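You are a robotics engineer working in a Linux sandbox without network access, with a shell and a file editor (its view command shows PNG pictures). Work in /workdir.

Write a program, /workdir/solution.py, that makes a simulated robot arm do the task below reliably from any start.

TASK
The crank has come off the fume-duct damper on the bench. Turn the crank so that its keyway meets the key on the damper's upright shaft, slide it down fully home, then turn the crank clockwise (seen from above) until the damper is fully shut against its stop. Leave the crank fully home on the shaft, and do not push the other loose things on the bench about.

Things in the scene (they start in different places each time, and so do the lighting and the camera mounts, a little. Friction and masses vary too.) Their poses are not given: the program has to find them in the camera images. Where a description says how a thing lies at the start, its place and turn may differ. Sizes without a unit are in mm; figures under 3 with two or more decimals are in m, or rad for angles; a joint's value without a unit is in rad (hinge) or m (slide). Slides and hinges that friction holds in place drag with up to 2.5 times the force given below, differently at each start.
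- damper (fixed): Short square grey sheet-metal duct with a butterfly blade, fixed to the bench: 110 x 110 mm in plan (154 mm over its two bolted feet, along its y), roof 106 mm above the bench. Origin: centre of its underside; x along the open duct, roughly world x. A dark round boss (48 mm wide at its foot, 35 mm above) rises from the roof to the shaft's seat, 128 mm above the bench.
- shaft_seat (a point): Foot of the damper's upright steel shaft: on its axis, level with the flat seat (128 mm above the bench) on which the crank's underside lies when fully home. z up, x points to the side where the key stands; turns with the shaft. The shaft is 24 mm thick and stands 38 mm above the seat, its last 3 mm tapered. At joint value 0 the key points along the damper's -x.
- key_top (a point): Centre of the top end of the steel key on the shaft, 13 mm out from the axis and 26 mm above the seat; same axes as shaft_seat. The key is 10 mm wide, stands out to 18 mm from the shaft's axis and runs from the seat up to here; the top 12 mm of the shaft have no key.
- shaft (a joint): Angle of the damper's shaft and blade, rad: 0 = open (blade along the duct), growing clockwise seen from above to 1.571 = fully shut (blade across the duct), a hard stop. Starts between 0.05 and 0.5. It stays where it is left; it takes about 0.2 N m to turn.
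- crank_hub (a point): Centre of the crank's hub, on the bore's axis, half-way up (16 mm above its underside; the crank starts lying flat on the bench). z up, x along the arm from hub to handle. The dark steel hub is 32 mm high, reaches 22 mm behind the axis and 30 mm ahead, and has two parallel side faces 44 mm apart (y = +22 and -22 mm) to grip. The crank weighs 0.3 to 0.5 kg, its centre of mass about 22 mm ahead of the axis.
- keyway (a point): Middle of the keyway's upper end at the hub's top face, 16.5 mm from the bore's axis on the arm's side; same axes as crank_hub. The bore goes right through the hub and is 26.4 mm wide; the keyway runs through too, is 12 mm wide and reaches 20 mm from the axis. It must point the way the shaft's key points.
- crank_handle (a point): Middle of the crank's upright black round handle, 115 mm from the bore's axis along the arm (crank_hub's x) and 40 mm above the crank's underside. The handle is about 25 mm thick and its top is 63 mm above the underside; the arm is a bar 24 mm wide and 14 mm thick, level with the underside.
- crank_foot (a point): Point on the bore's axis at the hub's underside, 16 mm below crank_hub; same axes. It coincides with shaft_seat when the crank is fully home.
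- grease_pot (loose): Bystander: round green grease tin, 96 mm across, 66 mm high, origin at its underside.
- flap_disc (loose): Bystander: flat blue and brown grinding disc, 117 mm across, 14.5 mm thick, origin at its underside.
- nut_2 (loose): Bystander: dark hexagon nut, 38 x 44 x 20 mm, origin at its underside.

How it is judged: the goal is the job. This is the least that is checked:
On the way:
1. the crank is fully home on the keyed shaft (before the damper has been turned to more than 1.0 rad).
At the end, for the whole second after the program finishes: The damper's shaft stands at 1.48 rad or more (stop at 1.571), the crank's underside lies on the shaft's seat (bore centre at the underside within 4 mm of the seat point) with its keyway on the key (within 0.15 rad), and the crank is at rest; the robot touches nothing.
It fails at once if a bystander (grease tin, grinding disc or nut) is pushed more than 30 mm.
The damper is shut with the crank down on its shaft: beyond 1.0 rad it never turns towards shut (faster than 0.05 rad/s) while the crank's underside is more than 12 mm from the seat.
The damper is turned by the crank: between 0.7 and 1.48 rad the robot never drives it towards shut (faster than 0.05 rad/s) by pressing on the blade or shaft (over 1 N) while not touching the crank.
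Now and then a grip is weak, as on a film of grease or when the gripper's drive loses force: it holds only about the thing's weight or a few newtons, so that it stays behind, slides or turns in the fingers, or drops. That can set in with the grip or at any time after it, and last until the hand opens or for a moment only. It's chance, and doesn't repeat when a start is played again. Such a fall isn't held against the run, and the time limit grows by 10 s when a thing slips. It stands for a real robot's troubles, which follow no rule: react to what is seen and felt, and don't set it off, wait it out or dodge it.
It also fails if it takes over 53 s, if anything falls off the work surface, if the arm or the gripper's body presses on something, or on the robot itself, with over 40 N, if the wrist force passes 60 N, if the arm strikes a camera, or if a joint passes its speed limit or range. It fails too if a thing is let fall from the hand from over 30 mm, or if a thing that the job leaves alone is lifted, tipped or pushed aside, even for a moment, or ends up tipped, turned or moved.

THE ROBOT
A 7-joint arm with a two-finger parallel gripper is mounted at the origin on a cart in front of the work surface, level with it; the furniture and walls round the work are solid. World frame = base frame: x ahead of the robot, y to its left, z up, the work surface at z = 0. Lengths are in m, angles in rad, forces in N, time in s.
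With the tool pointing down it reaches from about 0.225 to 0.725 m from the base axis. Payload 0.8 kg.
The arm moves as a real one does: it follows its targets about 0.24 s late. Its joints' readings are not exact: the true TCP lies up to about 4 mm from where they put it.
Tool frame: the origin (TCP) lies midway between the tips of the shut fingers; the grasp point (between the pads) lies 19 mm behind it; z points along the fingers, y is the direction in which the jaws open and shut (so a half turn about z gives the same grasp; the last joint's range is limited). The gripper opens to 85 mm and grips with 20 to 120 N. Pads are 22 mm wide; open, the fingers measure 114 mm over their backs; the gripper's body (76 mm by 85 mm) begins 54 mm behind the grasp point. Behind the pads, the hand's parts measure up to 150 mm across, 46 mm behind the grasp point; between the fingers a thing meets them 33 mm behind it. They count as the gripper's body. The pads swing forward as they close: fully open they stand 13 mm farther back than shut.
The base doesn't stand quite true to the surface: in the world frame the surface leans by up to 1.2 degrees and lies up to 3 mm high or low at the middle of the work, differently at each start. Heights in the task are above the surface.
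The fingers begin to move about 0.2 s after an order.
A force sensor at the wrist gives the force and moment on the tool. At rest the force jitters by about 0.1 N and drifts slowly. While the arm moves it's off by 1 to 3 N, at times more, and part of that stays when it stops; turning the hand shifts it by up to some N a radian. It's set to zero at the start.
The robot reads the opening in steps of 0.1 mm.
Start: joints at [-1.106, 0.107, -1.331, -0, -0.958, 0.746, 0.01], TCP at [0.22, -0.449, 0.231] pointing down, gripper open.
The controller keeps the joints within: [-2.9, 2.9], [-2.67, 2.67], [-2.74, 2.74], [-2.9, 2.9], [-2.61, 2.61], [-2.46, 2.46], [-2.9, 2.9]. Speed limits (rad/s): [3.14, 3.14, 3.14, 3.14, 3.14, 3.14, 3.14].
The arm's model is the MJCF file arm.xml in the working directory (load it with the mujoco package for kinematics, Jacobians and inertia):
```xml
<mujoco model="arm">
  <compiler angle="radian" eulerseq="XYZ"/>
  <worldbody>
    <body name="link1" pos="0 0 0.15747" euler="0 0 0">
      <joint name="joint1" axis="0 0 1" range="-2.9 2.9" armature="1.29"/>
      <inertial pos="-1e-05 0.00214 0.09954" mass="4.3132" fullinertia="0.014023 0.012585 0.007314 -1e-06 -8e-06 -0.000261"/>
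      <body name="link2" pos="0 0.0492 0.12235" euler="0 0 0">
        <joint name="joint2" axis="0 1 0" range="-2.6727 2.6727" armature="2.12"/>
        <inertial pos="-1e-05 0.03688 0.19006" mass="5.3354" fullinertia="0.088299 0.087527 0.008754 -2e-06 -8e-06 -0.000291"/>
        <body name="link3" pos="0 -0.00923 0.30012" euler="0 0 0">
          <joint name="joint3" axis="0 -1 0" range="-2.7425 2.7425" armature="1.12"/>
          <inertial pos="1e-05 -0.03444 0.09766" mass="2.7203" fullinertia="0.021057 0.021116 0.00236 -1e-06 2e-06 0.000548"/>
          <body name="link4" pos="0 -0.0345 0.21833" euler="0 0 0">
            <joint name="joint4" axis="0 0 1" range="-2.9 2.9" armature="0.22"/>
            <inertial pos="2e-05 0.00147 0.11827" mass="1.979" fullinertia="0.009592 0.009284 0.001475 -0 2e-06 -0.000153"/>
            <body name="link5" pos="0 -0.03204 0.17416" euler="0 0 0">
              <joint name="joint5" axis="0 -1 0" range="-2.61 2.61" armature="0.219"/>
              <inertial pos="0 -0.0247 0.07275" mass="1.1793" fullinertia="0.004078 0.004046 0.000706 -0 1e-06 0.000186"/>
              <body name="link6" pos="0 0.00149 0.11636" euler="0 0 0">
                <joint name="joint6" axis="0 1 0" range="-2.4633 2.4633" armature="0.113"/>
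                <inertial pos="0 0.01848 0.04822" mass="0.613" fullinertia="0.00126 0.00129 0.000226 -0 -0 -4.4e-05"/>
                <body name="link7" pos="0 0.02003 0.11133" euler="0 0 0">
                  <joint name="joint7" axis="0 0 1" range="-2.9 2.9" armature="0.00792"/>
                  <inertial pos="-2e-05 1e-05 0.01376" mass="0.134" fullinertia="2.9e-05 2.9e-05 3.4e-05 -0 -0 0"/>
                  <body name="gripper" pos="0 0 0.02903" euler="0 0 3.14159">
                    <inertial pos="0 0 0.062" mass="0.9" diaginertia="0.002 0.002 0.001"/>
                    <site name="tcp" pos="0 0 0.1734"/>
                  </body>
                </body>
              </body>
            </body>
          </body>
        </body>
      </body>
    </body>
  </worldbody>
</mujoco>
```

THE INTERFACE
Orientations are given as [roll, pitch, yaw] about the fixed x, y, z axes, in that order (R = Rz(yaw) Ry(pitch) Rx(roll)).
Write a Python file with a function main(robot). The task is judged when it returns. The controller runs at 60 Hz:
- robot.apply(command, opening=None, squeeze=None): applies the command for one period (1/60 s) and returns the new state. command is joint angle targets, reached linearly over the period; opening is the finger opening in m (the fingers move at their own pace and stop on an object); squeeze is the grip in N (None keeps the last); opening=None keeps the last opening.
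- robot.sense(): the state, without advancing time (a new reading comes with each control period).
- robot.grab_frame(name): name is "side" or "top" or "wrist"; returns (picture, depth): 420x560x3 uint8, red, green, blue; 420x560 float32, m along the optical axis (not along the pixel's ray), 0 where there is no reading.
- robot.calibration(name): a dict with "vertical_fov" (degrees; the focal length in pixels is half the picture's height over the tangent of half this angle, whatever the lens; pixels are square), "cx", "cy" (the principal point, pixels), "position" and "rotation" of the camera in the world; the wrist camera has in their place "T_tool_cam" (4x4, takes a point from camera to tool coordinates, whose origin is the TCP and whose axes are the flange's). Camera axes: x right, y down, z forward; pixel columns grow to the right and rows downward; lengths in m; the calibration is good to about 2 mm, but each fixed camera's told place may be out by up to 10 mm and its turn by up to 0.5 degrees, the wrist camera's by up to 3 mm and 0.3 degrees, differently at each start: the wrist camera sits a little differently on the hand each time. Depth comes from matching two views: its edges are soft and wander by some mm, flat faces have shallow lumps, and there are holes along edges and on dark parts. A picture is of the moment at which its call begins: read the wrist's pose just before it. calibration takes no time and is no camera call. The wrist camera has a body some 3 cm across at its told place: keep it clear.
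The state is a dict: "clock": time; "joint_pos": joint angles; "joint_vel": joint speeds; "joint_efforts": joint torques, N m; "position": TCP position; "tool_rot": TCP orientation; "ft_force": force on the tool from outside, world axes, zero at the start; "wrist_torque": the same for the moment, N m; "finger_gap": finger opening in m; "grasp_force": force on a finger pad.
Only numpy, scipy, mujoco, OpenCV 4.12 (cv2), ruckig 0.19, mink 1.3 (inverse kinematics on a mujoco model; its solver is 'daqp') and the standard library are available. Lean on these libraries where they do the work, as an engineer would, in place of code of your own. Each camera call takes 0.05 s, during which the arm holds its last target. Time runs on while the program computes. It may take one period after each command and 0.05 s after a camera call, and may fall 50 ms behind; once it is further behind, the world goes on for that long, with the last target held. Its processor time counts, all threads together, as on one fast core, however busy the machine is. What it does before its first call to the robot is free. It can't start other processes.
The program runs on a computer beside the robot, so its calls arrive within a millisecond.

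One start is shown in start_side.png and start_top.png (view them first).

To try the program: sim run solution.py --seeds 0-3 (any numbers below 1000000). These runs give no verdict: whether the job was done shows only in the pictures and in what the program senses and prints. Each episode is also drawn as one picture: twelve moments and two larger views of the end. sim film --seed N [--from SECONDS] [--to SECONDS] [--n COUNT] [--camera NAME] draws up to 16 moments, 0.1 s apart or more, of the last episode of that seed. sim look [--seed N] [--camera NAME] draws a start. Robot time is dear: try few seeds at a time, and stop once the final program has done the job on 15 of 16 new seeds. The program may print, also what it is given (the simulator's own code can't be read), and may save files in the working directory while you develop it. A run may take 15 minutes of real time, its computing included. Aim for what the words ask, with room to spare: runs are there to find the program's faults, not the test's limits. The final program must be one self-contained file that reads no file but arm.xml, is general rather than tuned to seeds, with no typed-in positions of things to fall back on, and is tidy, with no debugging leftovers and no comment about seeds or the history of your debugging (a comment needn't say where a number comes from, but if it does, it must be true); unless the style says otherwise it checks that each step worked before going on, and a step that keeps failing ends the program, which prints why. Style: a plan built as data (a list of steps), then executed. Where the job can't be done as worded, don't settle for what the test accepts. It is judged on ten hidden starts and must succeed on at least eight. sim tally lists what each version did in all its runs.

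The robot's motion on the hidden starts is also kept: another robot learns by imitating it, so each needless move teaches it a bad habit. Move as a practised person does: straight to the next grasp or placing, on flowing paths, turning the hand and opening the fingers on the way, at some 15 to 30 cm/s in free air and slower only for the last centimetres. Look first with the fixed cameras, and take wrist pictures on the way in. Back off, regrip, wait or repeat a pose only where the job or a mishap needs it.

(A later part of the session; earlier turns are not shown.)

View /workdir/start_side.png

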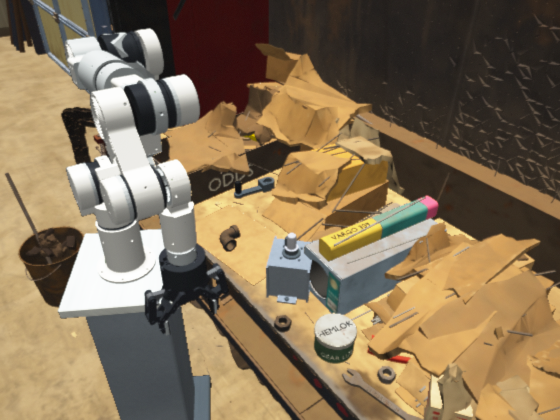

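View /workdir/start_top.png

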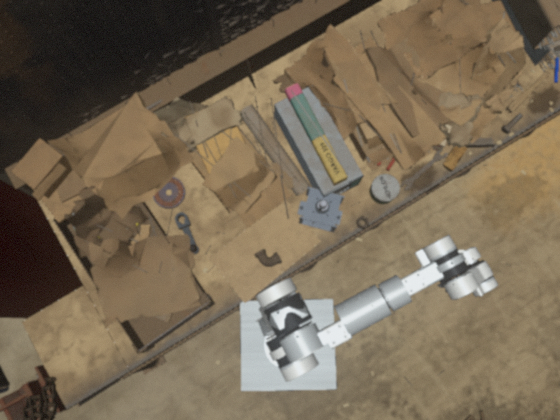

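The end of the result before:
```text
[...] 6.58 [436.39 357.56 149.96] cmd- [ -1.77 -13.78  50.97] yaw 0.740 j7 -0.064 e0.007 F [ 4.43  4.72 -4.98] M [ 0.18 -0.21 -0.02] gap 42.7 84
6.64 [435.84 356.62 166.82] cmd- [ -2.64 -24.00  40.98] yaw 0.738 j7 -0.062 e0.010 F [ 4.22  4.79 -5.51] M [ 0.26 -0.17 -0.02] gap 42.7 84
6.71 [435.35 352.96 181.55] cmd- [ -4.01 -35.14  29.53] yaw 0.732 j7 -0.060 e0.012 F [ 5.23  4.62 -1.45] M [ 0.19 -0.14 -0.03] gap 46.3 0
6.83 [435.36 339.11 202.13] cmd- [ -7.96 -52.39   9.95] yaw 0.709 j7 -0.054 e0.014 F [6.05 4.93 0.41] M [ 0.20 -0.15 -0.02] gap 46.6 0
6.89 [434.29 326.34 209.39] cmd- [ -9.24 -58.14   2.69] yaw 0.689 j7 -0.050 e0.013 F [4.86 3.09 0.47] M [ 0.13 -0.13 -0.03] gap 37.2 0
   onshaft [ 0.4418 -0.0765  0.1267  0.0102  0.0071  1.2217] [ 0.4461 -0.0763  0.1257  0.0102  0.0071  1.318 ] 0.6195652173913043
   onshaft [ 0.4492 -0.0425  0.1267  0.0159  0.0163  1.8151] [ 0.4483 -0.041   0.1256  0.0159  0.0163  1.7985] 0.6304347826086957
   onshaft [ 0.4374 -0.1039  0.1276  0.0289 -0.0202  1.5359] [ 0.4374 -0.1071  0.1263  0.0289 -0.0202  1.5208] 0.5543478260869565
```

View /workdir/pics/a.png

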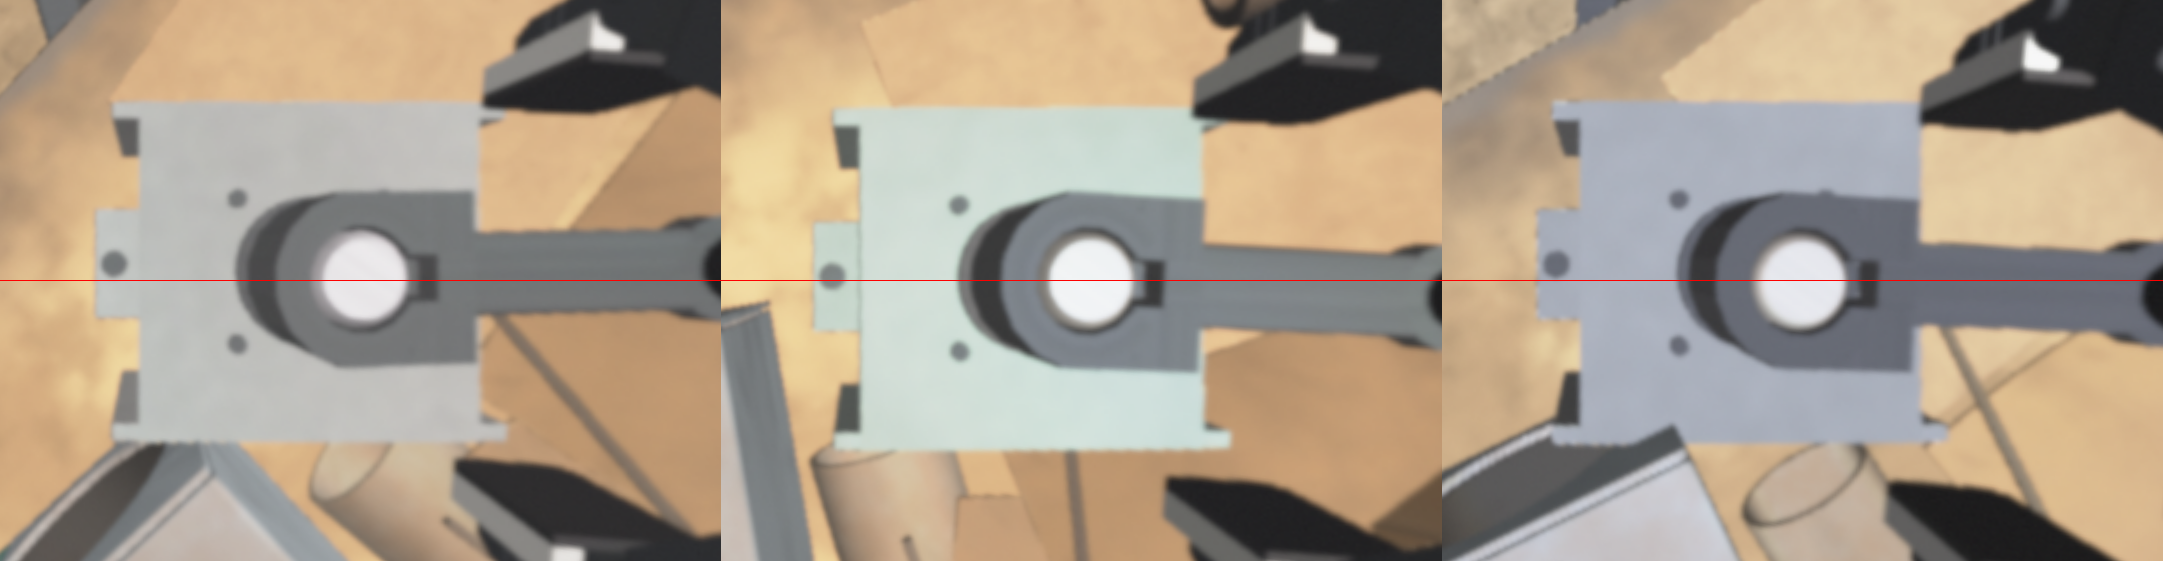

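```bash
cd /workdir; python - <<'E'
import pickle,numpy as np
L=pickle.load(open('data/run_9298.pkl','rb'))['log']; F=np.array([np.linalg.norm(l[2]['ft_force']) for l in L]); i=F.argmax()
for l in L[i-8:i+3]: print(round(l[2]['clock'],2),l[2]['position'].round(4),l[2]['ft_force'].round(1))
E
python - <<'E'
s=open('/workdir/part1.py').read()
a=s.index('CRANK_MIDDLE = '); b=s.index('def arc(')
s=s[:a]+'''def crank_kernels(hub, arm, handle, hole, x):
    """Templates for hub, arm and handle, given the distance outside each."""
    outside = np.minimum(np.minimum(hub, arm), handle)
    around, solid = (outside > 0.003) & (outside < 0.015), (hub < 0) & (hole > 0)
    return (0.5 * share(solid) - 0.4 * share(around & (x < 0.04)) - 0.1 * share(hole < -0.003),
            0.5 * share((arm < 0) & (x > 0.035) & (x < 0.1)) - 0.4 * share(around & (x > 0.04)),
            0.25 * (share(handle < 0) - share(solid)))


def box_distance(x, y, x_range, y_range):
    return np.maximum(np.maximum(x_range[0] - x, x - x_range[1]), np.maximum(y_range[0] - y, y - y_range[1]))


def upright_template(x, y):
    x = x + CRANK_MIDDLE
    return crank_kernels(hub_distance(x, y), box_distance(x, y, (0, HANDLE_X), (-0.012, 0.012)),
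                         np.hypot(x - HANDLE_X, y) - 0.012, np.hypot(x, y) - BORE, x)


def toppled_template(x, y):
    """The crank on one of its flats, its underside along y = 0 and its handle towards +y."""
    x = x + CRANK_MIDDLE
    return crank_kernels(box_distance(x, y, (-0.016, HUB_FRONT), (0, HUB_TOP)),
                         box_distance(x, y, (0, HANDLE_X), (0, ARM_TOP)),
                         box_distance(x, y, (HANDLE_X - 0.012, HANDLE_X + 0.012), (0.02, HANDLE_TOP)), np.ones_like(x), x)


# The ways the crank can lie: the side to which the handle points (0: up), the template,
# and the heights of hub, arm and handle.
Lie = namedtuple("Lie", "side template heights")
UPRIGHT = Lie(0, upright_template, (HUB_TOP, ARM_TOP, HANDLE_TOP))
LIES = (UPRIGHT, Lie(1, toppled_template, (0.042, 0.034, 0.032)),
        Lie(-1, lambda x, y: toppled_template(x, -y), (0.042, 0.034, 0.032)))
CRANK_MIDDLE = 0.05  # templates turn about this point of the arm

Sighting = namedtuple("Sighting", "score pose side")


def find_crank(picture, guess, reach, step, turns, slack, lie=UPRIGHT):
    """The best sighting of a crank that is level with a guess and within `reach` of it.

    The steel is darker and bluer than the bench, and the handle is black. `slack` is
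    how far the picture's heights may be from the true ones.
    """
    radius = 0.104
    middle = offset(guess, CRANK_MIDDLE)
    x, y = grid(reach[0] + radius, reach[1] + radius, step)
    views = [(picture.colour(middle, at_height(x, y, level)), picture.surface(middle, at_height(x, y, level))[..., 2])
             for level in lie.heights]
    ground = views[0][0][abs(views[0][1]) < 0.008] + 1
    if not len(ground):
        return Sighting(0.0, guess, lie.side)
    ground_tint, ground_light = np.median(ground[:, 2] / ground[:, 0]), np.median(ground.sum(axis=1))
    layers = []
    for (colour, height), level, black in zip(views, lie.heights, (False, False, True)):
        tint, light = (colour[..., 2] + 1) / (colour[..., 0] + 1) / ground_tint, colour.sum(axis=-1) / ground_light
        if black:
            look = np.clip((0.5 - light) / 0.2, 0, 1)
        else:
            look = np.clip((tint - 1.15) / 0.3, 0, 1) * np.clip((1.15 - light) / 0.2, 0, 1)
        hidden = (height > HANDLE_TOP + 0.015) | (height < -0.04) | (light == 0)
        layers.append(np.where(hidden, 0.2, look * ~(abs(height - level) > slack)))
    score, dx, dy, turn = match(layers, lie.template, radius, step, turns)
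    return Sighting(score, offset(offset(middle, dx, dy, 0, turn), -CRANK_MIDDLE), lie.side)


'''+s[b:]
s=s.replace("return mask / mask.sum()","return mask / max(mask.sum(), 1)")
open('/workdir/part1.py','w').write(s)
E
cat > t7.py <<'E'
from t3 import *
import os
for f in sorted(glob.glob('data/fix*')+glob.glob('data/run*')):
    d=pickle.load(open(f,'rb')); p=fixedpic(d['top'],d['top_cal']) if 'top' in d else pics(f[9:13])[0]
    g=on_plane(fit_bench(p.cloud(3)),(.42,0),0,0)
    print(f[5:13],[(round(float(r.score),2),r.pose[[0,1,5]].round(2).tolist()) for r in [find_crank(p,g,(.3,.6),.005,np.radians(np.arange(0,360,10)),.06,l) for l in LIES]])
for tag in ['5327','9298','8864','9937','4182']:
    d=pickle.load(open('data/run_%s.pkl'%tag,'rb')); P=pics(tag);H=hands(tag)
    for i,(n,st,f,c) in enumerate(d['pics']):
        if st['clock']<7.3 or st['clock']>14: continue
        p=P[i]; b=fit_bench(p.cloud(5))
        a=(on_plane(b,(.42,0),0,0),(.3,.6),.005,np.radians(np.arange(0,360,10)),.06) if n=='top' else (on_plane(b,H[i][:2,3],0,0),(.16,.16),.004,np.radians(np.arange(0,360,10)),.008)
        t=time.process_time()
        print(tag,n,round(st['clock'],1),[(round(float(r.score),2),r.pose[[0,1,5]].round(2).tolist()) for r in [find_crank(p,*a,l) for l in LIES]],round(time.process_time()-t,2))
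E
python t7.py
```

```text
16.95 [0.4121 0.0635 0.0656] [-2.9 -5.   0.1]
16.97 [0.412  0.0635 0.0637] [-2.4 -4.7  0.3]
16.98 [0.412  0.0635 0.0618] [-2.  -4.3  0.4]
17.0 [0.4121 0.0635 0.06  ] [-2.  -4.7  0.3]
17.02 [0.4121 0.0635 0.0583] [-1.8 -5.1 -0.3]
17.03 [0.4122 0.0634 0.0569] [-4.5 -1.6 28.1]
17.05 [0.4126 0.0632 0.0571] [-5.9 -5.6 16. ]
17.07 [0.4133 0.064  0.0573] [-6.2 -3.8  9.2]
17.08 [0.4143 0.0643 0.0567] [-6.4  3.4 43.5]
17.1 [0.4141 0.0642 0.0567] [-8.7 -2.6 28.6]
17.12 [0.4143 0.0643 0.0567] [-10.7  -1.6  35.5]
fix_1799 [(0.92, [0.4, 0.24, 1.05]), (0.77, [0.43, 0.25, 1.22]), (0.76, [0.4, 0.26, 1.05])]
fix_1799 [(0.98, [0.38, 0.26, 1.05]), (0.79, [0.4, 0.28, 1.05]), (0.79, [0.38, 0.29, 0.87])]
fix_1799 [(0.92, [0.38, 0.28, 1.05]), (0.79, [0.4, 0.29, 1.22]), (0.76, [0.38, 0.3, 1.05])]
fix_1799 [(1.0, [0.43, 0.25, 2.62]), (0.74, [0.41, 0.27, 2.62]), (0.74, [0.4, 0.25, 2.44])]
fix_1799 [(0.93, [0.43, 0.26, 2.79]), (0.77, [0.41, 0.29, 2.97]), (0.78, [0.4, 0.26, 2.79])]
fix_1799 [(0.91, [0.5, 0.29, 3.67]), (0.72, [0.39, 0.01, 4.71]), (0.71, [0.48, 0.27, 3.67])]
fix_1799 [(0.78, [0.41, 0.26, 2.79]), (0.67, [0.39, 0.27, 2.79]), (0.67, [0.4, 0.24, 2.62])]
fix_1799 [(0.88, [0.4, 0.35, 4.54]), (0.78, [0.38, 0.32, 4.71]), (0.75, [0.41, 0.32, 4.36])]
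run_0400 [(1.02, [0.52, 0.3, 2.62]), (0.76, [0.5, 0.32, 2.62]), (0.75, [0.48, 0.3, 2.44])]
run_1166 [(0.9, [0.35, 0.32, 5.76]), (0.77, [0.37, 0.29, 5.93]), (0.76, [0.38, 0.32, 5.76])]
run_1789 [(0.75, [0.4, 0.26, 2.27]), (0.63, [0.49, -0.18, 5.24]), (0.63, [0.51, -0.15, 5.06])]
run_1824 [(0.92, [0.38, 0.28, 1.05]), (0.78, [0.4, 0.29, 1.22]), (0.77, [0.38, 0.3, 1.05])]
run_4182 [(1.03, [0.44, 0.27, 1.92]), (0.76, [0.44, 0.3, 1.92]), (0.78, [0.41, 0.29, 1.75])]
run_4713 [(0.92, [0.4, 0.27, 0.87]), (0.69, [0.43, 0.28, 1.05]), (0.68, [0.4, 0.3, 0.7])]
run_4852 [(0.83, [0.41, 0.28, 0.35]), (0.66, [0.41, 0.27, 0.35]), (0.68, [0.43, 0.3, 0.17])]
run_5327 [(0.83, [0.39, 0.27, 2.44]), (0.72, [0.41, -0.14, 1.57]), (0.75, [0.37, -0.14, 1.22])]
run_6081 [(0.84, [0.35, 0.32, 6.11]), (0.79, [0.38, 0.3, 0.0]), (0.76, [0.38, 0.34, 5.93])]
run_6133 [(0.59, [0.35, 0.33, 5.93]), (0.66, [0.43, 0.32, 3.14]), (0.65, [0.36, 0.33, 5.93])]
run_6360 [(0.8, [0.35, 0.32, 5.76]), (0.77, [0.37, 0.29, 5.93]), (0.76, [0.37, 0.31, 5.76])]
run_6710 [(0.76, [0.34, 0.33, 0.0]), (0.75, [0.4, -0.06, 1.57]), (0.79, [0.37, 0.34, 0.0])]
run_8766 [(1.01, [0.4, 0.25, 0.7]), (0.73, [0.42, 0.26, 0.7]), (0.77, [0.41, 0.28, 0.52])]
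run_8837 [(0.81, [0.36, 0.27, 0.87]), (0.66, [0.36, 0.26, 0.87]), (0.68, [0.34, 0.28, 0.7])]
run_8864 [(0.71, [0.45, 0.35, 3.84]), (0.64, [0.43, 0.36, 4.01]), (0.63, [0.45, 0.34, 3.84])]
run_9091 [(1.0, [0.42, 0.31, 6.11]), (0.75, [0.44, 0.3, 6.11]), (0.76, [0.44, 0.32, 5.93])]
run_9136 [(1.02, [0.43, 0.25, 2.62]), (0.74, [0.41, 0.27, 2.62]), (0.75, [0.4, 0.25, 2.44])]
run_9298 [(0.95, [0.34, 0.29, 0.0]), (0.78, [0.37, 0.27, 0.17]), (0.78, [0.37, 0.3, 0.0])]
run_9937 [(0.83, [0.41, 0.23, 1.92]), (0.71, [0.43, -0.12, 0.0]), (0.66, [0.39, 0.23, 1.75])]
5327 wrist 7.9 [(0.14, [0.39, 0.03, 2.62]), (0.15, [0.34, -0.02, 2.79]), (0.14, [0.37, 0.01, 2.44])] 0.11
5327 wrist 9.5 [(0.16, [0.4, 0.04, 2.62]), (0.18, [0.35, -0.12, 2.79]), (0.16, [0.35, -0.11, 3.14])] 0.11
5327 top 9.6 [(0.43, [0.55, -0.27, 4.36]), (0.58, [0.64, -0.03, 3.67]), (0.62, [0.56, -0.08, 0.35])] 0.18
5327 wrist 11.3 [(0.13, [0.74, -0.04, 1.05]), (0.16, [0.7, 0.02, 0.0]), (0.15, [0.54, 0.03, 0.87])] 0.11
5327 wrist 12.3 [(0.13, [0.59, 0.01, 0.35]), (0.17, [0.75, -0.01, 5.41]), (0.17, [0.77, 0.01, 5.24])] 0.11
5327 top 12.4 [(0.45, [0.53, 0.4, 6.11]), (0.52, [0.48, -0.15, 5.24]), (0.53, [0.39, -0.13, 0.0])] 0.18
9298 wrist 9.4 [(0.82, [0.43, 0.07, 3.67]), (0.47, [0.53, -0.12, 0.52]), (0.45, [0.51, -0.1, 0.35])] 0.12
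9298 wrist 10.2 [(0.81, [0.42, 0.07, 3.67]), (0.52, [0.55, -0.11, 0.52]), (0.52, [0.62, -0.08, 3.49])] 0.12
9298 wrist 10.9 [(0.8, [0.43, 0.07, 3.67]), (0.55, [0.52, -0.12, 0.52]), (0.55, [0.52, -0.1, 0.35])] 0.12
9298 wrist 12.4 [(0.77, [0.42, 0.07, 3.67]), (0.3, [0.45, 0.02, 2.27]), (0.29, [0.48, 0.0, 3.14])] 0.11
9298 wrist 13.2 [(0.79, [0.42, 0.07, 3.67]), (0.32, [0.46, 0.03, 2.44]), (0.31, [0.45, 0.0, 2.27])] 0.11
8864 wrist 8.5 [(0.35, [0.39, 0.33, 1.22]), (0.74, [0.39, 0.39, 4.36]), (1.0, [0.42, 0.39, 4.19])] 0.12
8864 top 8.5 [(0.42, [0.36, -0.12, 0.7]), (0.55, [0.41, -0.18, 1.92]), (0.53, [0.38, -0.19, 1.75])] 0.18
8864 wrist 10.7 [(0.23, [0.5, -0.12, 5.06]), (0.22, [0.59, -0.15, 4.01]), (0.24, [0.61, 0.07, 2.79])] 0.12
8864 wrist 11.8 [(0.28, [0.52, -0.24, 1.22]), (0.32, [0.55, -0.25, 1.05]), (0.34, [0.52, -0.23, 0.7])] 0.12
8864 top 11.9 [(0.4, [0.57, -0.32, 4.19]), (0.54, [0.74, -0.0, 3.67]), (0.57, [0.42, 0.36, 4.01])] 0.18
8864 wrist 13.8 [(0.3, [0.34, 0.31, 3.14]), (0.63, [0.39, 0.39, 4.36]), (0.83, [0.42, 0.37, 4.01])] 0.12
9937 wrist 9.1 [(0.26, [0.39, -0.05, 0.7]), (0.73, [0.43, 0.02, 4.01]), (0.91, [0.45, 0.0, 3.84])] 0.12
9937 top 9.1 [(0.5, [0.39, -0.06, 0.87]), (0.73, [0.43, 0.02, 4.01]), (0.97, [0.45, -0.0, 3.84])] 0.18
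9937 wrist 10.8 [(0.23, [0.34, -0.04, 5.24]), (0.73, [0.42, 0.02, 4.01]), (0.9, [0.44, 0.0, 3.84])] 0.12
9937 wrist 11.9 [(0.18, [0.35, -0.03, 5.24]), (0.64, [0.42, 0.02, 4.01]), (0.79, [0.44, 0.01, 3.84])] 0.12
9937 top 12.0 [(0.42, [0.54, 0.4, 1.4]), (0.53, [0.17, -0.01, 0.0]), (0.54, [0.48, -0.36, 0.0])] 0.18
4182 wrist 8.0 [(0.14, [0.27, -0.11, 1.22]), (0.17, [0.34, -0.03, 3.84]), (0.19, [0.35, -0.07, 3.49])] 0.11
4182 wrist 9.8 [(0.18, [0.39, 0.05, 2.79]), (0.28, [0.34, -0.04, 4.89]), (0.26, [0.36, -0.02, 0.0])] 0.11
4182 top 9.8 [(0.48, [0.48, -0.38, 0.35]), (0.56, [0.49, -0.38, 0.35]), (0.58, [0.32, 0.02, 5.41])] 0.18
4182 wrist 13.1 [(0.33, [0.53, 0.31, 1.22]), (0.13, [0.67, 0.39, 0.52]), (0.14, [0.63, 0.43, 0.0])] 0.11
```

```bash
cd /workdir; python - <<'E'
s=open('part2.py').read()
a=s.index('class HeightMap'); b=s.index('# ---------------------------------------------------------------- motion')
s=s[:a]+'''class HeightMap:
    """The height of everything on the bench, from the overhead picture."""

    CELL, SIZE = 0.005, 400

    def __init__(self, points):
        self.error = np.zeros(2)  # true places less the overhead camera's
        self.heights = np.zeros((self.SIZE, self.SIZE), np.float32)
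        points = points[points[:, 2] < 0.4]  # anything higher is the robot or a wall
        np.maximum.at(self.heights, self._cells(points), points[:, 2])
        self.heights = cv2.medianBlur(self.heights, 3)

    def _cells(self, points):
        index = np.clip((points[:, :2] - self.error) / self.CELL + self.SIZE / 2, 0, self.SIZE - 1)
        return tuple(index.astype(int).T)

    def under(self, pose, outline):
        return self.heights[self._cells(place(pose, outline))]

    def highest_on_way(self, start, end, outline):
        """The highest thing that an outline passes over between two poses."""
        return max(float(self.under(pose, outline).max()) for pose in np.linspace(start, end, 25))


'''+s[b:]
s=s.replace('''    def nudge(self, change):
        self.base = self.base + change

''','')
s=s.replace("        self.watch = None\n","        self.watch = None  # called after every period\n        self.yielding = False\n")
s=s.replace('''        self.tcp_task.set_target(''','''        if self.yielding:
            self._give_way()
        self.tcp_task.set_target(''')
s=s.replace('''    def tick(self''','''    def _give_way(self):
        """Drift with a sideways push on the fingers. Its moment at the wrist shows it best."""
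        push = np.array([-self.moment[1], self.moment[0]])
        size = np.linalg.norm(push)
        if size > 0.3:
            self.base[:2] += push / size * min(0.006 * (size - 0.3), 0.006) * PERIOD

    def tick(self''')
open('part2.py','w').write(s)

s=open('part3.py').read()
def sub(a,b,new):
    global s
    i=s.index(a); j=s.index(b,i); s=s[:i]+new+s[j:]
sub('OPEN, SQUEEZE','class Job','''OPEN, WIDE_OPEN, SQUEEZE = 0.064, 0.085, 80.0
SIDESTEP = 0.015  # how far off centre the wide open fingers can go down round the hub
HOME = 0.0025  # the most that a crank which is fully home may seem to stand above the seat
STOP_MOMENT = 1.0  # N m; twice what the stiffest shaft takes
WORK_MIDDLE, WORK_REACH = (0.42, 0.0), (0.3, 0.6)  # the part of the bench in front of the arm
ALL_TURNS = np.arange(0, 360, 10)


def footprint(half_x, half_y, x=0.0, y=0.0):
    return at_height(*grid(half_x, half_y, 0.01), 0).reshape(-1, 3) + (x, y, 0)


FINGERS = footprint(0.03, 0.06)
KNUCKLES = footprint(0.03, 0.09)
LOAD = np.vstack([FINGERS, footprint(0.09, 0.03, x=0.04)])


''')
sub('        self.clutter = self.bench','    def hand_for','''        self.overview = self.clutter = self.bench = self.damper = self.seat = self.crank = None
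        self.held = None  # the crank's frame in the hand's frame
        self.on_shaft = False
        self.handle_side = 0  # where a toppled crank's handle points
        self.sidestep = 0.0
        self.bumped = False

    # ---- where the hand should be

    def grip_pose(self):
        return reachable(offset(self.crank, GRIP_X, self.sidestep, GRIP_Z))

    def choose_sidestep(self):
        """Beside something tall, keep the hand off centre; closing then draws the crank out."""
        if self.on_shaft:
            return 0.0
        hand, y = offset(self.crank, GRIP_X), 0.08 if self.bumped else 0.04
        left, right = (np.mean(self.clutter.under(hand, footprint(0.02, 0.02, y=side)) > hand[2] + 0.07)
                       for side in (y, -y))
        print('crowding', left, right)  #DEV
        return SIDESTEP * np.sign(right - left) if abs(right - left) > (0 if self.bumped else 0.5) else 0.0

''')
s=s.replace("HAND_OUTLINE","FINGERS").replace("LOAD_OUTLINE","LOAD")
sub('    def sight_crank','    def sight_held','''    def sight_crank(self, picture, reach, turns):
        """Update the pose of an upright crank; False if it is not about where it should be."""
        if self.on_shaft:
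            crank = find_crank_on_shaft(picture, self.seat)
        else:
            guess = on_plane(fit_bench(picture.cloud(5)), self.crank[:2], 0, self.crank[5])
            seen = find_crank(picture, guess, (reach, reach), 0.003, np.radians(turns), 0.008)
            crank = refine_crank(picture, seen.pose) if seen.score > 0.33 else None
            print('crank', crank, seen.score)  #DEV
        if crank is not None:
            self.crank = crank
        return crank is not None

    def sight_from_above(self, picture, lies):
        middle = on_plane(self.bench, WORK_MIDDLE, 0, 0)
        seen = max((find_crank(picture, middle, WORK_REACH, 0.005, np.radians(ALL_TURNS), 0.06, lie) for lie in lies),
                   key=lambda sighting: sighting.score)
        print('above', seen)  #DEV
        if seen.score < 0.4 or not 0.24 < np.hypot(*seen.pose[:2]) < 0.66:
            return False
        self.crank = seen.pose
        self.crank[:2] += self.clutter.error
        return True

''')
sub('    def feel_grip','    # ---- the steps of','''    def feel_grip(self):
        """Runs every period while the crank is held."""
        arm = self.arm
        if arm.gap < 0.036:
            raise StepFailed("lost", "the crank slipped out of the fingers")
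        if arm.state["grasp_force"] < 0.5 * SQUEEZE:
            crank = self.held_crank(arm.pose)
            ground = self.seat[2] if self.on_shaft else self.crank[2]
            if crank[2] < ground + 0.004 and (self.on_shaft or distance(crank, self.crank) < 0.03):
                arm.halt()
                self.crank, self.sidestep = raised(crank, ground), 0.0
                raise StepFailed("weak", "the grip went weak")

''')
sub('    def survey','    def grip(self)','''    def survey(self):
        """Find damper, crank and clutter in the overhead picture."""
        self.overview = self.arm.picture("top")
        cloud = self.overview.cloud(1)
        self.bench = fit_bench(cloud[::7])
        self.clutter = HeightMap(cloud[np.hypot(*(cloud[:, :2] - self.arm.pose[:2]).T) > 0.15])
        self.damper = find_damper(self.overview, on_plane(self.bench, WORK_MIDDLE, 0, 0), WORK_REACH, 0.005,
                                  np.radians(np.arange(-42, 43, 4)))
        if self.damper is None or not self.sight_from_above(self.overview, [UPRIGHT]):
            raise StepFailed("unsurveyed", "the overhead camera does not show both damper and crank")
        self.seat = offset(self.damper, z=SEAT, turn=np.pi - np.mean(START_ANGLES))

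    def approach(self):
        """Go to the crank, opening and turning the hand on the way, and see exactly where it is."""
        arm, expected = self.arm, self.crank
        self.sidestep = self.choose_sidestep()
        arm.opening = WIDE_OPEN if self.sidestep else OPEN
        self.travel(offset(self.grip_pose(), z=0.08 if self.on_shaft else 0.17), FINGERS)
        arm.run(early=0.3)
        if not self.sight_crank(arm.picture(), 0.04, np.arange(-15, 16, 5)):
            raise StepFailed("lost", "the crank is not where it was expected")
        if not self.clutter.error.any():
            error = (self.crank - expected) * (1, 1, 1, 0, 0, 0)
            self.clutter.error, self.damper, self.seat = error[:2], self.damper + error, self.seat + error
        arm.move(raised(self.grip_pose(), arm.goal[2]), ramp=0.25)

    def descend(self):
        """Come down round the hub; slowly for the last of the way, and wherever it is tight."""
        arm = self.arm
        tight = not self.on_shaft and self.clutter.under(self.grip_pose(), KNUCKLES).max() > self.crank[2] + 0.08
        slow_from, slow = (0.09, 0.06) if tight else (0.035, 0.07)
        print('tight', tight, self.sidestep)  #DEV

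        def aim(height, **pace):
            arm.move(offset(self.grip_pose(), z=height), **pace)

        def blocked():
            return np.linalg.norm(arm.force) > 11

        aim(slow_from, speed=0.2)
        level = min(arm.pose[2] - 0.025, self.crank[2] + 0.15)
        if level > self.crank[2] + 0.11:
            arm.run(lambda: arm.pose[2] < level, early=0.3)
            self.sight_crank(arm.picture(), 0.015, np.arange(-5, 6, 5))
            aim(slow_from, ramp=0.15)
        arm.run(early=0.25)
        arm.tare()
        aim(0.0, speed=slow, ramp=0.25)
        if arm.run(blocked, early=-0.05):
            arm.halt()
            self.bumped = True
            raise StepFailed("lost", "the hand met something on its way down")

''')
s=s.replace('''        arm.wait(0.8, lambda: arm.state["grasp_force"] > 0.6 * SQUEEZE)''','''        arm.wait(0.9, lambda: arm.state["grasp_force"] > 0.8 * SQUEEZE)''')
s=s.replace('''        if arm.state["grasp_force"] < 0.5 * SQUEEZE:
            raise StepFailed("weak", "the grip is weak")
''','')
s=s.replace('''        arm.watch = self.feel_grip
''','''        self.bumped, arm.watch, arm.yielding = False, self.feel_grip, self.on_shaft
        self.feel_grip()
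''')
s=s.replace('''        arm.tare()
        lift = self.press_down()
        if lift is None or lift > SHAFT_TOP''','''        if not self.on_shaft:
            arm.tare()
        arm.yielding = True
        lift = self.press_down()
        if lift is None or lift > SHAFT_TOP''')
s=s.replace('''        arm.tare()
        rate, gap''','''        rate, gap''')
s=s.replace("arm.watch, arm.opening = None, OPEN","arm.watch, arm.yielding = None, False\n        arm.opening = OPEN")
s=s.replace("lift > HOME or past < -0.05","lift > HOME or past < -0.08")
s=s.replace('''        self.on_shaft = False
        arm.move(raised''','''        self.on_shaft = arm.yielding = False
        arm.move(raised''')
sub('    def find_again','    def put_back','''    def settle(self):
        """Bring the opened fingers back round the hub."""
        self.arm.move(self.grip_pose(), speed=0.07, ramp=0.15)
        self.arm.run(early=0.0)

    def find_again(self):
        """Rise, and look for the crank on the shaft and on the bench below the hand."""
        arm = self.arm
        near_shaft = distance(arm.pose, self.seat) < 0.08
        height = self.seat[2] + SHAFT_TOP + 0.04 if near_shaft else self.damper[2] + 0.14
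        arm.move(raised(arm.goal, max(arm.goal[2], height)), speed=0.2, ramp=0.4)
        arm.run(early=-0.2)
        picture = arm.picture()
        crank = find_crank_on_shaft(picture, self.seat)
        self.on_shaft = crank is not None
        if self.on_shaft:
            self.crank = crank
            return
        below = on_plane(fit_bench(picture.cloud(5)), arm.pose[:2], 0, 0)
        sightings = [find_crank(picture, below, (0.15, 0.15), 0.004, np.radians(ALL_TURNS), 0.008, lie) for lie in LIES]
        print('again', sightings)  #DEV
        sightings = [seen for seen in sightings if seen.score > (0.65 if seen.side else 0.4)]
        if not sightings:
            raise StepFailed("unseen", "the wrist camera does not show the crank")
        _, self.crank, self.handle_side = max(sightings, key=lambda seen: seen.score)
        if self.handle_side:
            raise StepFailed("toppled", "the crank lies on its side")

    def look_from_above(self):
        """Find the crank among what has changed in the overhead picture, and go over it."""
        arm = self.arm

        def sighted():
            picture = arm.picture("top")
            change = cv2.blur(abs(picture.rgb - self.overview.rgb).sum(axis=-1), (3, 3))
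            picture.rgb[change < 40] = np.median(picture.rgb[::4, ::4], axis=(0, 1))
            return self.sight_from_above(picture, LIES)

        if not sighted():
            aside = offset(self.damper, x=-0.15, y=-0.2, z=SEAT + SHAFT_TOP + 0.05)
            self.travel(np.r_[aside[:5], wrist_heading(aside)], FINGERS)
            arm.run()
            if not sighted():
                raise StepFailed("unseen", "the crank is nowhere to be seen within reach")
        self.travel(reachable(offset(self.crank, x=0.03, z=0.18)), FINGERS)

    def tip_upright(self):
        """Roll a toppled crank on to its underside: push the hub's upper edge over with shut fingers."""
        arm, side = self.arm, self.handle_side
        arm.opening = 0.0
        starts = [reachable(offset(self.crank, 0.018, side * (HUB_TOP + 0.022), 0.032, turn))
                  for turn in np.arange(4) * np.pi / 2]
        start = min(starts, key=lambda pose: (self.clutter.under(pose, KNUCKLES) > pose[2] + 0.04).mean()
                    + 0.02 * abs(pose[5] - arm.goal[5]))
        push = offset(self.crank, y=-side * 0.06, z=0.015) - self.crank

        def blocked():
            return np.linalg.norm(arm.force) > 15

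        self.travel(offset(start, z=0.12), FINGERS)
        arm.run(early=0.1)
        arm.move(offset(start, z=0.07), speed=0.2)
        arm.run(early=0.25)
        arm.tare()
        arm.move(start, speed=0.06, ramp=0.25)
        if not arm.run(blocked, early=0.0):
            arm.move(start + push, speed=0.06, ramp=0.25)
        if arm.run(blocked, early=-0.1):
            arm.halt()
        arm.move(offset(arm.goal, z=0.05), speed=0.15, ramp=0.3)
        arm.run(early=0.2)
        arm.opening = OPEN

''')
sub('WORK_MIDDLE, WORK_REACH = (0.42, 0.0), (0.3, 0.6)  # the part of the bench that','MAX_FAILURES =','''PLAN = [Job.survey, Job.approach, Job.descend, Job.grip, Job.carry,
        Job.line_up, Job.slide_home, Job.turn, Job.let_go, Job.withdraw]

# For each mishap: the steps that put it right, and the step at which the plan goes on.
REMEDIES = {
    "unsurveyed": ([], Job.survey),
    "weak": ([Job.let_go, Job.settle], Job.grip),
    "lost": ([Job.let_go, Job.find_again], Job.approach),
    "unseen": ([Job.look_from_above, Job.find_again], Job.approach),
    "toppled": ([Job.tip_upright, Job.find_again], Job.approach),
    "askew": ([Job.put_back, Job.let_go, Job.find_again], Job.approach),
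    "missed": ([Job.back_off], Job.line_up),
}
''')
s=s.replace('''        arm.squeeze = 20.0
''','''        arm.watch, arm.squeeze = None, 20.0
''')
open('part3.py','w').write(s)
E
cat > mk.sh <<'E'
(cat part1.py part2.py part3.py; echo "DROP=$1"; cat rec.py) > dev.py
E
sh mk.sh True; sim run dev.py --seeds 53-57 | grep -v -e inhand -e refine -e onshaft -e 'by arm' -e held
```

```text
seed 53: ran (26.75 s, 0.68 s of it while the program computed)
  peaks (forces smoothed over 0.04 s; joint_speed as a share of its limit): {'wrist_N': 21.96, 'joint_speed': 0.44}
  printed:
    DROP 2.2583241422278206
    TAG 9298
    0.00 survey
    above Sighting(score=np.float32(0.9454847), pose=array([ 0.34  ,  0.29  , -0.0005, -0.0018, -0.0003,  0.    ]), side=0)
    0.02 approach
    crowding 0.56 0.0
    crank [ 0.344   0.296   0.0027 -0.0124  0.0159  0.0264] 1.0514174
    3.08 descend
    tight True -0.015
    crank [ 0.3432  0.2961  0.0019 -0.0187  0.0182  0.0325] 1.0242262
    5.72 grip
    grip 0.0435 82.53061234136112
    6.27 carry
    8.9 s, carry: the crank slipped out of the fingers
    8.90 let_go
    9.43 find_again
    again [Sighting(score=np.float32(0.28908402), pose=array([ 0.3538,  0.0368,  0.006 , -0.002 ,  0.0148,  5.0615]), side=0), Sighting(score=np.float32(0.6857997), pose=array([ 0.3259,  0.1211,  0.0062, -0.002 ,  0.0148,  5.236 ]), side=1), Sighting(score=np.float32(1.0075067), pose=array([ 0.3582,  0.1311,  0.0057, -0.002 ,  0.0148,  4.8869]), side=-1)]
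    10.4 s, find_again: the crank lies on its side
    10.45 tip_upright
    14.18 find_again
    again [Sighting(score=np.float32(0.3417899), pose=array([ 0.3505,  0.0302,  0.0074, -0.0091,  0.013 ,  6.1087]), side=0), Sighting(score=np.float32(0.6646003), pose=array([ 0.3228,  0.1208,  0.0069, -0.0091,  0.013 ,  5.236 ]), side=1), Sighting(score=np.float32(0.97746974), pose=array([ 0.3551,  0.1347,  0.0064, -0.0091,  0.013 ,  4.8869]), side=-1)]
    15.2 s, find_again: the crank lies on its side
    15.19 tip_upright
    19.18 find_again
    again [Sighting(score=np.float32(0.37704885), pose=array([ 0.3514,  0.0298,  0.0074, -0.0094,  0.0133,  6.1087]), side=0), Sighting(score=np.float32(0.65283746), pose=array([ 0.3236,  0.1205,  0.007 , -0.0094,  0.0133,  5.236 ]), side=1), Sighting(score=np.float32(1.0162448), pose=array([ 0.3559,  0.1344,  0.0064, -0.0094,  0.0133,  4.8869]), side=-1)]
    20.2 s, find_again: the crank lies on its side
    20.22 tip_upright
    24.19 find_again
    again [Sighting(score=np.float32(0.360032), pose=array([ 0.3522,  0.0294,  0.0074, -0.0093,  0.0129,  6.1087]), side=0), Sighting(score=np.float32(0.6528127), pose=array([ 0.3205,  0.12  ,  0.007 , -0.0093,  0.0129,  5.236 ]), side=1), Sighting(score=np.float32(0.9976649), pose=array([ 0.3568,  0.1339,  0.0064, -0.0093,  0.0129,  4.8869]), side=-1)]
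    25.2 s, find_again: the crank lies on its side
    Giving up: find_again failed 4 times.
seed 54: ran (20.22 s, 1.12 s of it while the program computed)
  peaks (forces smoothed over 0.04 s; joint_speed as a share of its limit): {'wrist_N': 39.02, 'joint_speed': 0.52}
  printed:
    DROP 0.9496214471575285
    TAG 8864
    0.00 survey
    above Sighting(score=np.float32(0.7072277), pose=array([0.4483, 0.3471, 0.0148, 0.0026, 0.001 , 3.8397]), side=0)
    0.02 approach
    crowding 0.0 0.0
    crank [0.4476 0.3654 0.0021 0.0108 0.0069 3.8952] 0.9875018
    3.34 descend
    tight True 0.0
    crank [0.4464 0.3656 0.0008 0.0214 0.0111 3.8843] 0.996204
    6.01 grip
    grip 0.042688000000000004 88.1169152239454
    6.42 carry
    7.8 s, carry: the crank slipped out of the fingers
    7.76 let_go
    8.29 find_again
    again [Sighting(score=np.float32(0.31590828), pose=array([0.3864, 0.3334, 0.0033, 0.0105, 0.0083, 1.2217]), side=0), Sighting(score=np.float32(0.6965937), pose=array([0.3885, 0.3996, 0.004 , 0.0105, 0.0083, 4.1888]), side=1), Sighting(score=np.float32(0.9638506), pose=array([0.4178, 0.3765, 0.0035, 0.0105, 0.0083, 3.8397]), side=-1)]
    9.3 s, find_again: the crank lies on its side
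    9.31 tip_upright
    11.90 find_again
    again [Sighting(score=np.float32(0.23518813), pose=array([0.5133, 0.4131, 0.0025, 0.0224, 0.0154, 5.7596]), side=0), Sighting(score=np.float32(0.593388), pose=array([0.3856, 0.3994, 0.0042, 0.0224, 0.0154, 4.1888]), side=1), Sighting(score=np.float32(0.64965934), pose=array([0.4109, 0.3802, 0.0034, 0.0224, 0.0154, 3.8397]), side=-1)]
    12.9 s, find_again: the wrist camera does not show the crank
    12.92 look_from_above
    above Sighting(score=np.float32(0.50460637), pose=array([0.3829, 0.3767, 0.0149, 0.0026, 0.001 , 0.8727]), side=-1)
    13.12 find_again
    again [Sighting(score=np.float32(0.3409408), pose=array([0.5906, 0.3272, 0.0004, 0.0156, 0.0076, 1.5708]), side=0), Sighting(score=np.float32(0.47040567), pose=array([0.3876, 0.3965, 0.0031, 0.0156, 0.0076, 4.1888]), side=1), Sighting(score=np.float32(0.5537724), pose=array([0.4129, 0.3734, 0.0025, 0.0156, 0.0076, 3.8397]), side=-1)]
    15.8 s, find_again: the wrist camera does not show the crank
    15.82 look_from_above
    above Sighting(score=np.float32(0.41092125), pose=array([0.4133, 0.3621, 0.0149, 0.0026, 0.001 , 3.8397]), side=-1)
    16.01 find_again
    again [Sighting(score=np.float32(0.26735216), pose=array([0.5061, 0.4071, 0.003 , 0.0238, 0.0125, 5.9341]), side=0), Sighting(score=np.float32(0.5698278), pose=array([0.3901, 0.4013, 0.0043, 0.0238, 0.0125, 4.1888]), side=1), Sighting(score=np.float32(0.6654768), pose=array([0.4114, 0.3781, 0.0035, 0.0238, 0.0125, 3.8397]), side=-1)]
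    18.7 s, find_again: the crank lies on its side
    Giving up: find_again failed 4 times.
seed 55: ran (26.53 s, 0.33 s of it while the program computed)
  peaks (forces smoothed over 0.04 s; joint_speed as a share of its limit): {'wrist_N': 7.85, 'joint_speed': 0.51}
  printed:
    DROP 1.8260565133733961
    TAG 6710
    0.00 survey
    above Sighting(score=np.float32(0.76420075), pose=array([ 0.34  ,  0.33  ,  0.0028, -0.0057,  0.0051,  0.    ]), side=0)
    0.02 approach
    crowding 0.64 0.0
    crank [ 0.3571  0.3322  0.003  -0.0111  0.0066  0.0083] 0.7804445
    3.19 descend
    tight True -0.015
    crank [ 0.3534  0.3319  0.0028 -0.0131  0.0129  0.0487] 0.6933626
    5.83 grip
    grip 0.043384 89.91280718590133
    6.38 carry
    8.6 s, carry: the crank slipped out of the fingers
    8.57 let_go
    9.11 find_again
    again [Sighting(score=np.float32(0.9280784), pose=array([ 0.3006,  0.1605,  0.0063, -0.0167,  0.0093,  6.1087]), side=0), Sighting(score=np.float32(0.30818802), pose=array([ 0.2777,  0.0935,  0.0076, -0.0167,  0.0093,  0.8727]), side=1), Sighting(score=np.float32(0.29382882), pose=array([ 0.3138,  0.1018,  0.0072, -0.0167,  0.0093,  1.5708]), side=-1)]
    10.12 approach
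    crowding 0.0 0.0
    crank [ 0.298   0.1626  0.0075 -0.0144  0.0066  6.0318] 1.0416629
    11.62 descend
    tight False 0.0
    crank [ 0.2975  0.1618  0.0077 -0.01    0.0069  6.0132] 1.0643597
    13.40 grip
    grip 0.042456 84.79426328209229
    13.82 carry
    14.0 s, carry: the grip went weak
    14.02 let_go
    14.28 settle
    14.58 grip
    grip 0.042572 84.44676571525633
    15.00 carry
    18.15 line_up
    shaft [ 0.4481 -0.0344  0.0047 -0.002   0.0183 -0.1047] [ 0.4514 -0.0331  0.1321 -0.002   0.0183 -0.1047] 1.0
    key -0.16619078131824858 0.85 2.7014018722715445 [0.0021 0.0143 0.2267]
    19.32 slide_home
    pressed -0.00033300691178447805 -0.0005098417479502126 [-0.7541 -0.3746  8.7483] [ 0.0686  0.1423 -0.0008]
    21.13 turn
    stop 0.16373963402248215 [-0.3552  0.2791  1.0481] [-5.9072 -4.4139 10.0604]
    23.80 let_go
    24.08 withdraw
    crank -0.2 mm from the seat, +0.040 rad from the shut heading
    Done: the damper is shut and the crank is home.
seed 56: ran (22.87 s, 0.32 s of it while the program computed)
  peaks (forces smoothed over 0.04 s; joint_speed as a share of its limit): {'wrist_N': 8.43, 'joint_speed': 0.51}
  printed:
    DROP 1.976143170837986
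    TAG 9937
    0.00 survey
    above Sighting(score=np.float32(0.8295265), pose=array([ 0.4071,  0.233 , -0.0005, -0.0115,  0.0003,  1.9199]), side=0)
    0.02 approach
    crowding 0.0 0.0
    crank [ 0.3971  0.2438 -0.002  -0.0208  0.007   1.8801] 0.85950744
    2.99 descend
    tight False 0.0
    crank [ 0.3963  0.244  -0.0022 -0.0238  0.0059  1.8697] 0.9883416
    4.79 grip
    grip 0.042688000000000004 86.04389420477673
    5.21 carry
    7.6 s, carry: the crank slipped out of the fingers
    7.56 let_go
    8.09 find_again
    again [Sighting(score=np.float32(0.8559266), pose=array([ 0.4182, -0.028 ,  0.0038, -0.0034,  0.0031,  3.1416]), side=0), Sighting(score=np.float32(0.30035484), pose=array([ 0.3462, -0.052 ,  0.0041, -0.0034,  0.0031,  0.    ]), side=1), Sighting(score=np.float32(0.30979782), pose=array([ 0.4742, -0.02  ,  0.0036, -0.0034,  0.0031,  3.1416]), side=-1)]
    9.11 approach
    crowding 0.0 0.0
    crank [ 0.4188 -0.0267  0.0046 -0.0051  0.0047  3.1711] 1.0265754
    10.00 descend
    tight True 0.0
    crank [ 0.4183 -0.0261  0.0044 -0.0107  0.0121  3.1618] 1.0133613
    12.60 grip
    grip 0.042688000000000004 84.26344658480957
    13.02 carry
    14.50 line_up
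    shaft [ 0.4465 -0.1611  0.0043 -0.0045  0.005   0.1745] [ 0.4493 -0.1629  0.1308 -0.0045  0.005   0.1745] 0.925
    key 0.13138072036579185 0.7375 3.014973373955585 [0.009  0.0388 0.2258]
    15.63 slide_home
    pressed -0.0004888451404444216 -0.0007577873778295552 [-1.4435  0.9782  9.3735] [ 0.062   0.3539 -0.0088]
    17.47 turn
    stop 0.16786056269743987 [0.1079 0.7543 1.0538] [-7.1115 -2.5491 10.92  ]
    20.15 let_go
    20.43 withdraw
    crank +0.5 mm from the seat, -0.021 rad from the shut heading
    Done: the damper is shut and the crank is home.
seed 57: ran (26.83 s, 1.75 s of it while the program computed)
  peaks (forces smoothed over 0.04 s; joint_speed as a share of its limit): {'wrist_N': 7.11, 'joint_speed': 0.47}
  printed:
    DROP 2.4395395977229324
    TAG 4182
    0.00 survey
    above Sighting(score=np.float32(1.0346105), pose=array([ 0.4421,  0.273 ,  0.0013,  0.0054, -0.0141,  1.9199]), side=0)
    0.02 approach
    crowding 0.0 0.0
    crank [ 0.4437  0.2747  0.0029 -0.0022 -0.0113  1.9056] 0.985753
    3.15 descend
    tight False 0.0
    crank [ 0.443   0.2751  0.0022 -0.0006 -0.0099  1.9066] 1.103977
    5.02 grip
    grip 0.042572 87.83195982920006
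    5.43 carry
    7.72 line_up
    shaft [ 0.4476 -0.0939  0.0019  0.0114 -0.011  -0.1047] [ 0.4454 -0.0957  0.1294  0.0114 -0.011  -0.1047] 1.0
    key -0.10500945603624512 0.7375 2.834583197553548 [0.0108 0.0244 0.2511]
    8.2 s, line_up: the crank slipped out of the fingers
    8.25 let_go
    8.78 find_again
    again [Sighting(score=np.float32(0.16483739), pose=array([ 0.2982,  0.1069,  0.0032,  0.014 , -0.0115,  5.5851]), side=0), Sighting(score=np.float32(0.2604848), pose=array([ 0.3478, -0.036 ,  0.0018,  0.014 , -0.0115,  4.8869]), side=1), Sighting(score=np.float32(0.24144928), pose=array([ 0.3725, -0.0352,  0.0021,  0.014 , -0.0115,  4.7124]), side=-1)]
    9.8 s, find_again: the wrist camera does not show the crank
    9.80 look_from_above
    above Sighting(score=np.float32(0.557264), pose=array([ 0.3179,  0.0233, -0.0018,  0.0054, -0.0141,  5.4105]), side=-1)
    10.00 find_again
    again [Sighting(score=np.float32(0.34456563), pose=array([ 0.3586, -0.0664,  0.0044, -0.0008, -0.0017,  6.1087]), side=0), Sighting(score=np.float32(0.42300674), pose=array([ 0.3357, -0.0168,  0.0044, -0.0008, -0.0017,  5.4105]), side=1), Sighting(score=np.float32(0.39560747), pose=array([ 0.3597, -0.0208,  0.0044, -0.0008, -0.0017,  5.4105]), side=-1)]
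    12.6 s, find_again: the wrist camera does not show the crank
    12.63 look_from_above
    above Sighting(score=np.float32(0.30403915), pose=array([ 0.385 , -0.035 , -0.0011,  0.0054, -0.0141,  0.    ]), side=-1)
    above Sighting(score=np.float32(0.6988049), pose=array([ 0.3229,  0.0183, -0.0017,  0.0054, -0.0141,  5.4105]), side=-1)
    15.82 find_again
    again [Sighting(score=np.float32(0.2964066), pose=array([ 0.358 , -0.0682,  0.0045, -0.0006, -0.0027,  6.1087]), side=0), Sighting(score=np.float32(0.3890095), pose=array([ 0.333 , -0.0287,  0.0044, -0.0006, -0.0027,  5.5851]), side=1), Sighting(score=np.float32(0.36216196), pose=array([ 0.3551, -0.0186,  0.0045, -0.0006, -0.0027,  5.4105]), side=-1)]
    18.7 s, find_again: the wrist camera does not show the crank
    18.69 look_from_above
    above Sighting(score=np.float32(0.22425282), pose=array([ 0.415 ,  0.0233, -0.0004,  0.0054, -0.0141,  5.236 ]), side=1)
    above Sighting(score=np.float32(0.7187849), pose=array([ 0.3229,  0.0183, -0.0017,  0.0054, -0.0141,  5.4105]), side=-1)
    22.41 find_again
    again [Sighting(score=np.float32(0.31786922), pose=array([ 0.3603, -0.066 ,  0.0044, -0.0003, -0.0025,  0.3491]), side=0), Sighting(score=np.float32(0.4072297), pose=array([ 0.3391, -0.0226,  0.0044, -0.0003, -0.0025,  5.4105]), side=1), Sighting(score=np.float32(0.3877254), pose=array([ 0.3591, -0.0226,  0.0044, -0.0003, -0.0025,  5.4105]), side=-1)]
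    25.3 s, find_again: the wrist camera does not show the crank
    Giving up: find_again failed 4 times.
seed 53 drawn, picture: /workdir/pics/film_36_53.png
seed 54 drawn, picture: /workdir/pics/film_36_54.png
seed 55 drawn, picture: /workdir/pics/film_36_55.png
seed 56 drawn, picture: /workdir/pics/film_36_56.png
seed 57 drawn, picture: /workdir/pics/film_36_57.png
5 run
```

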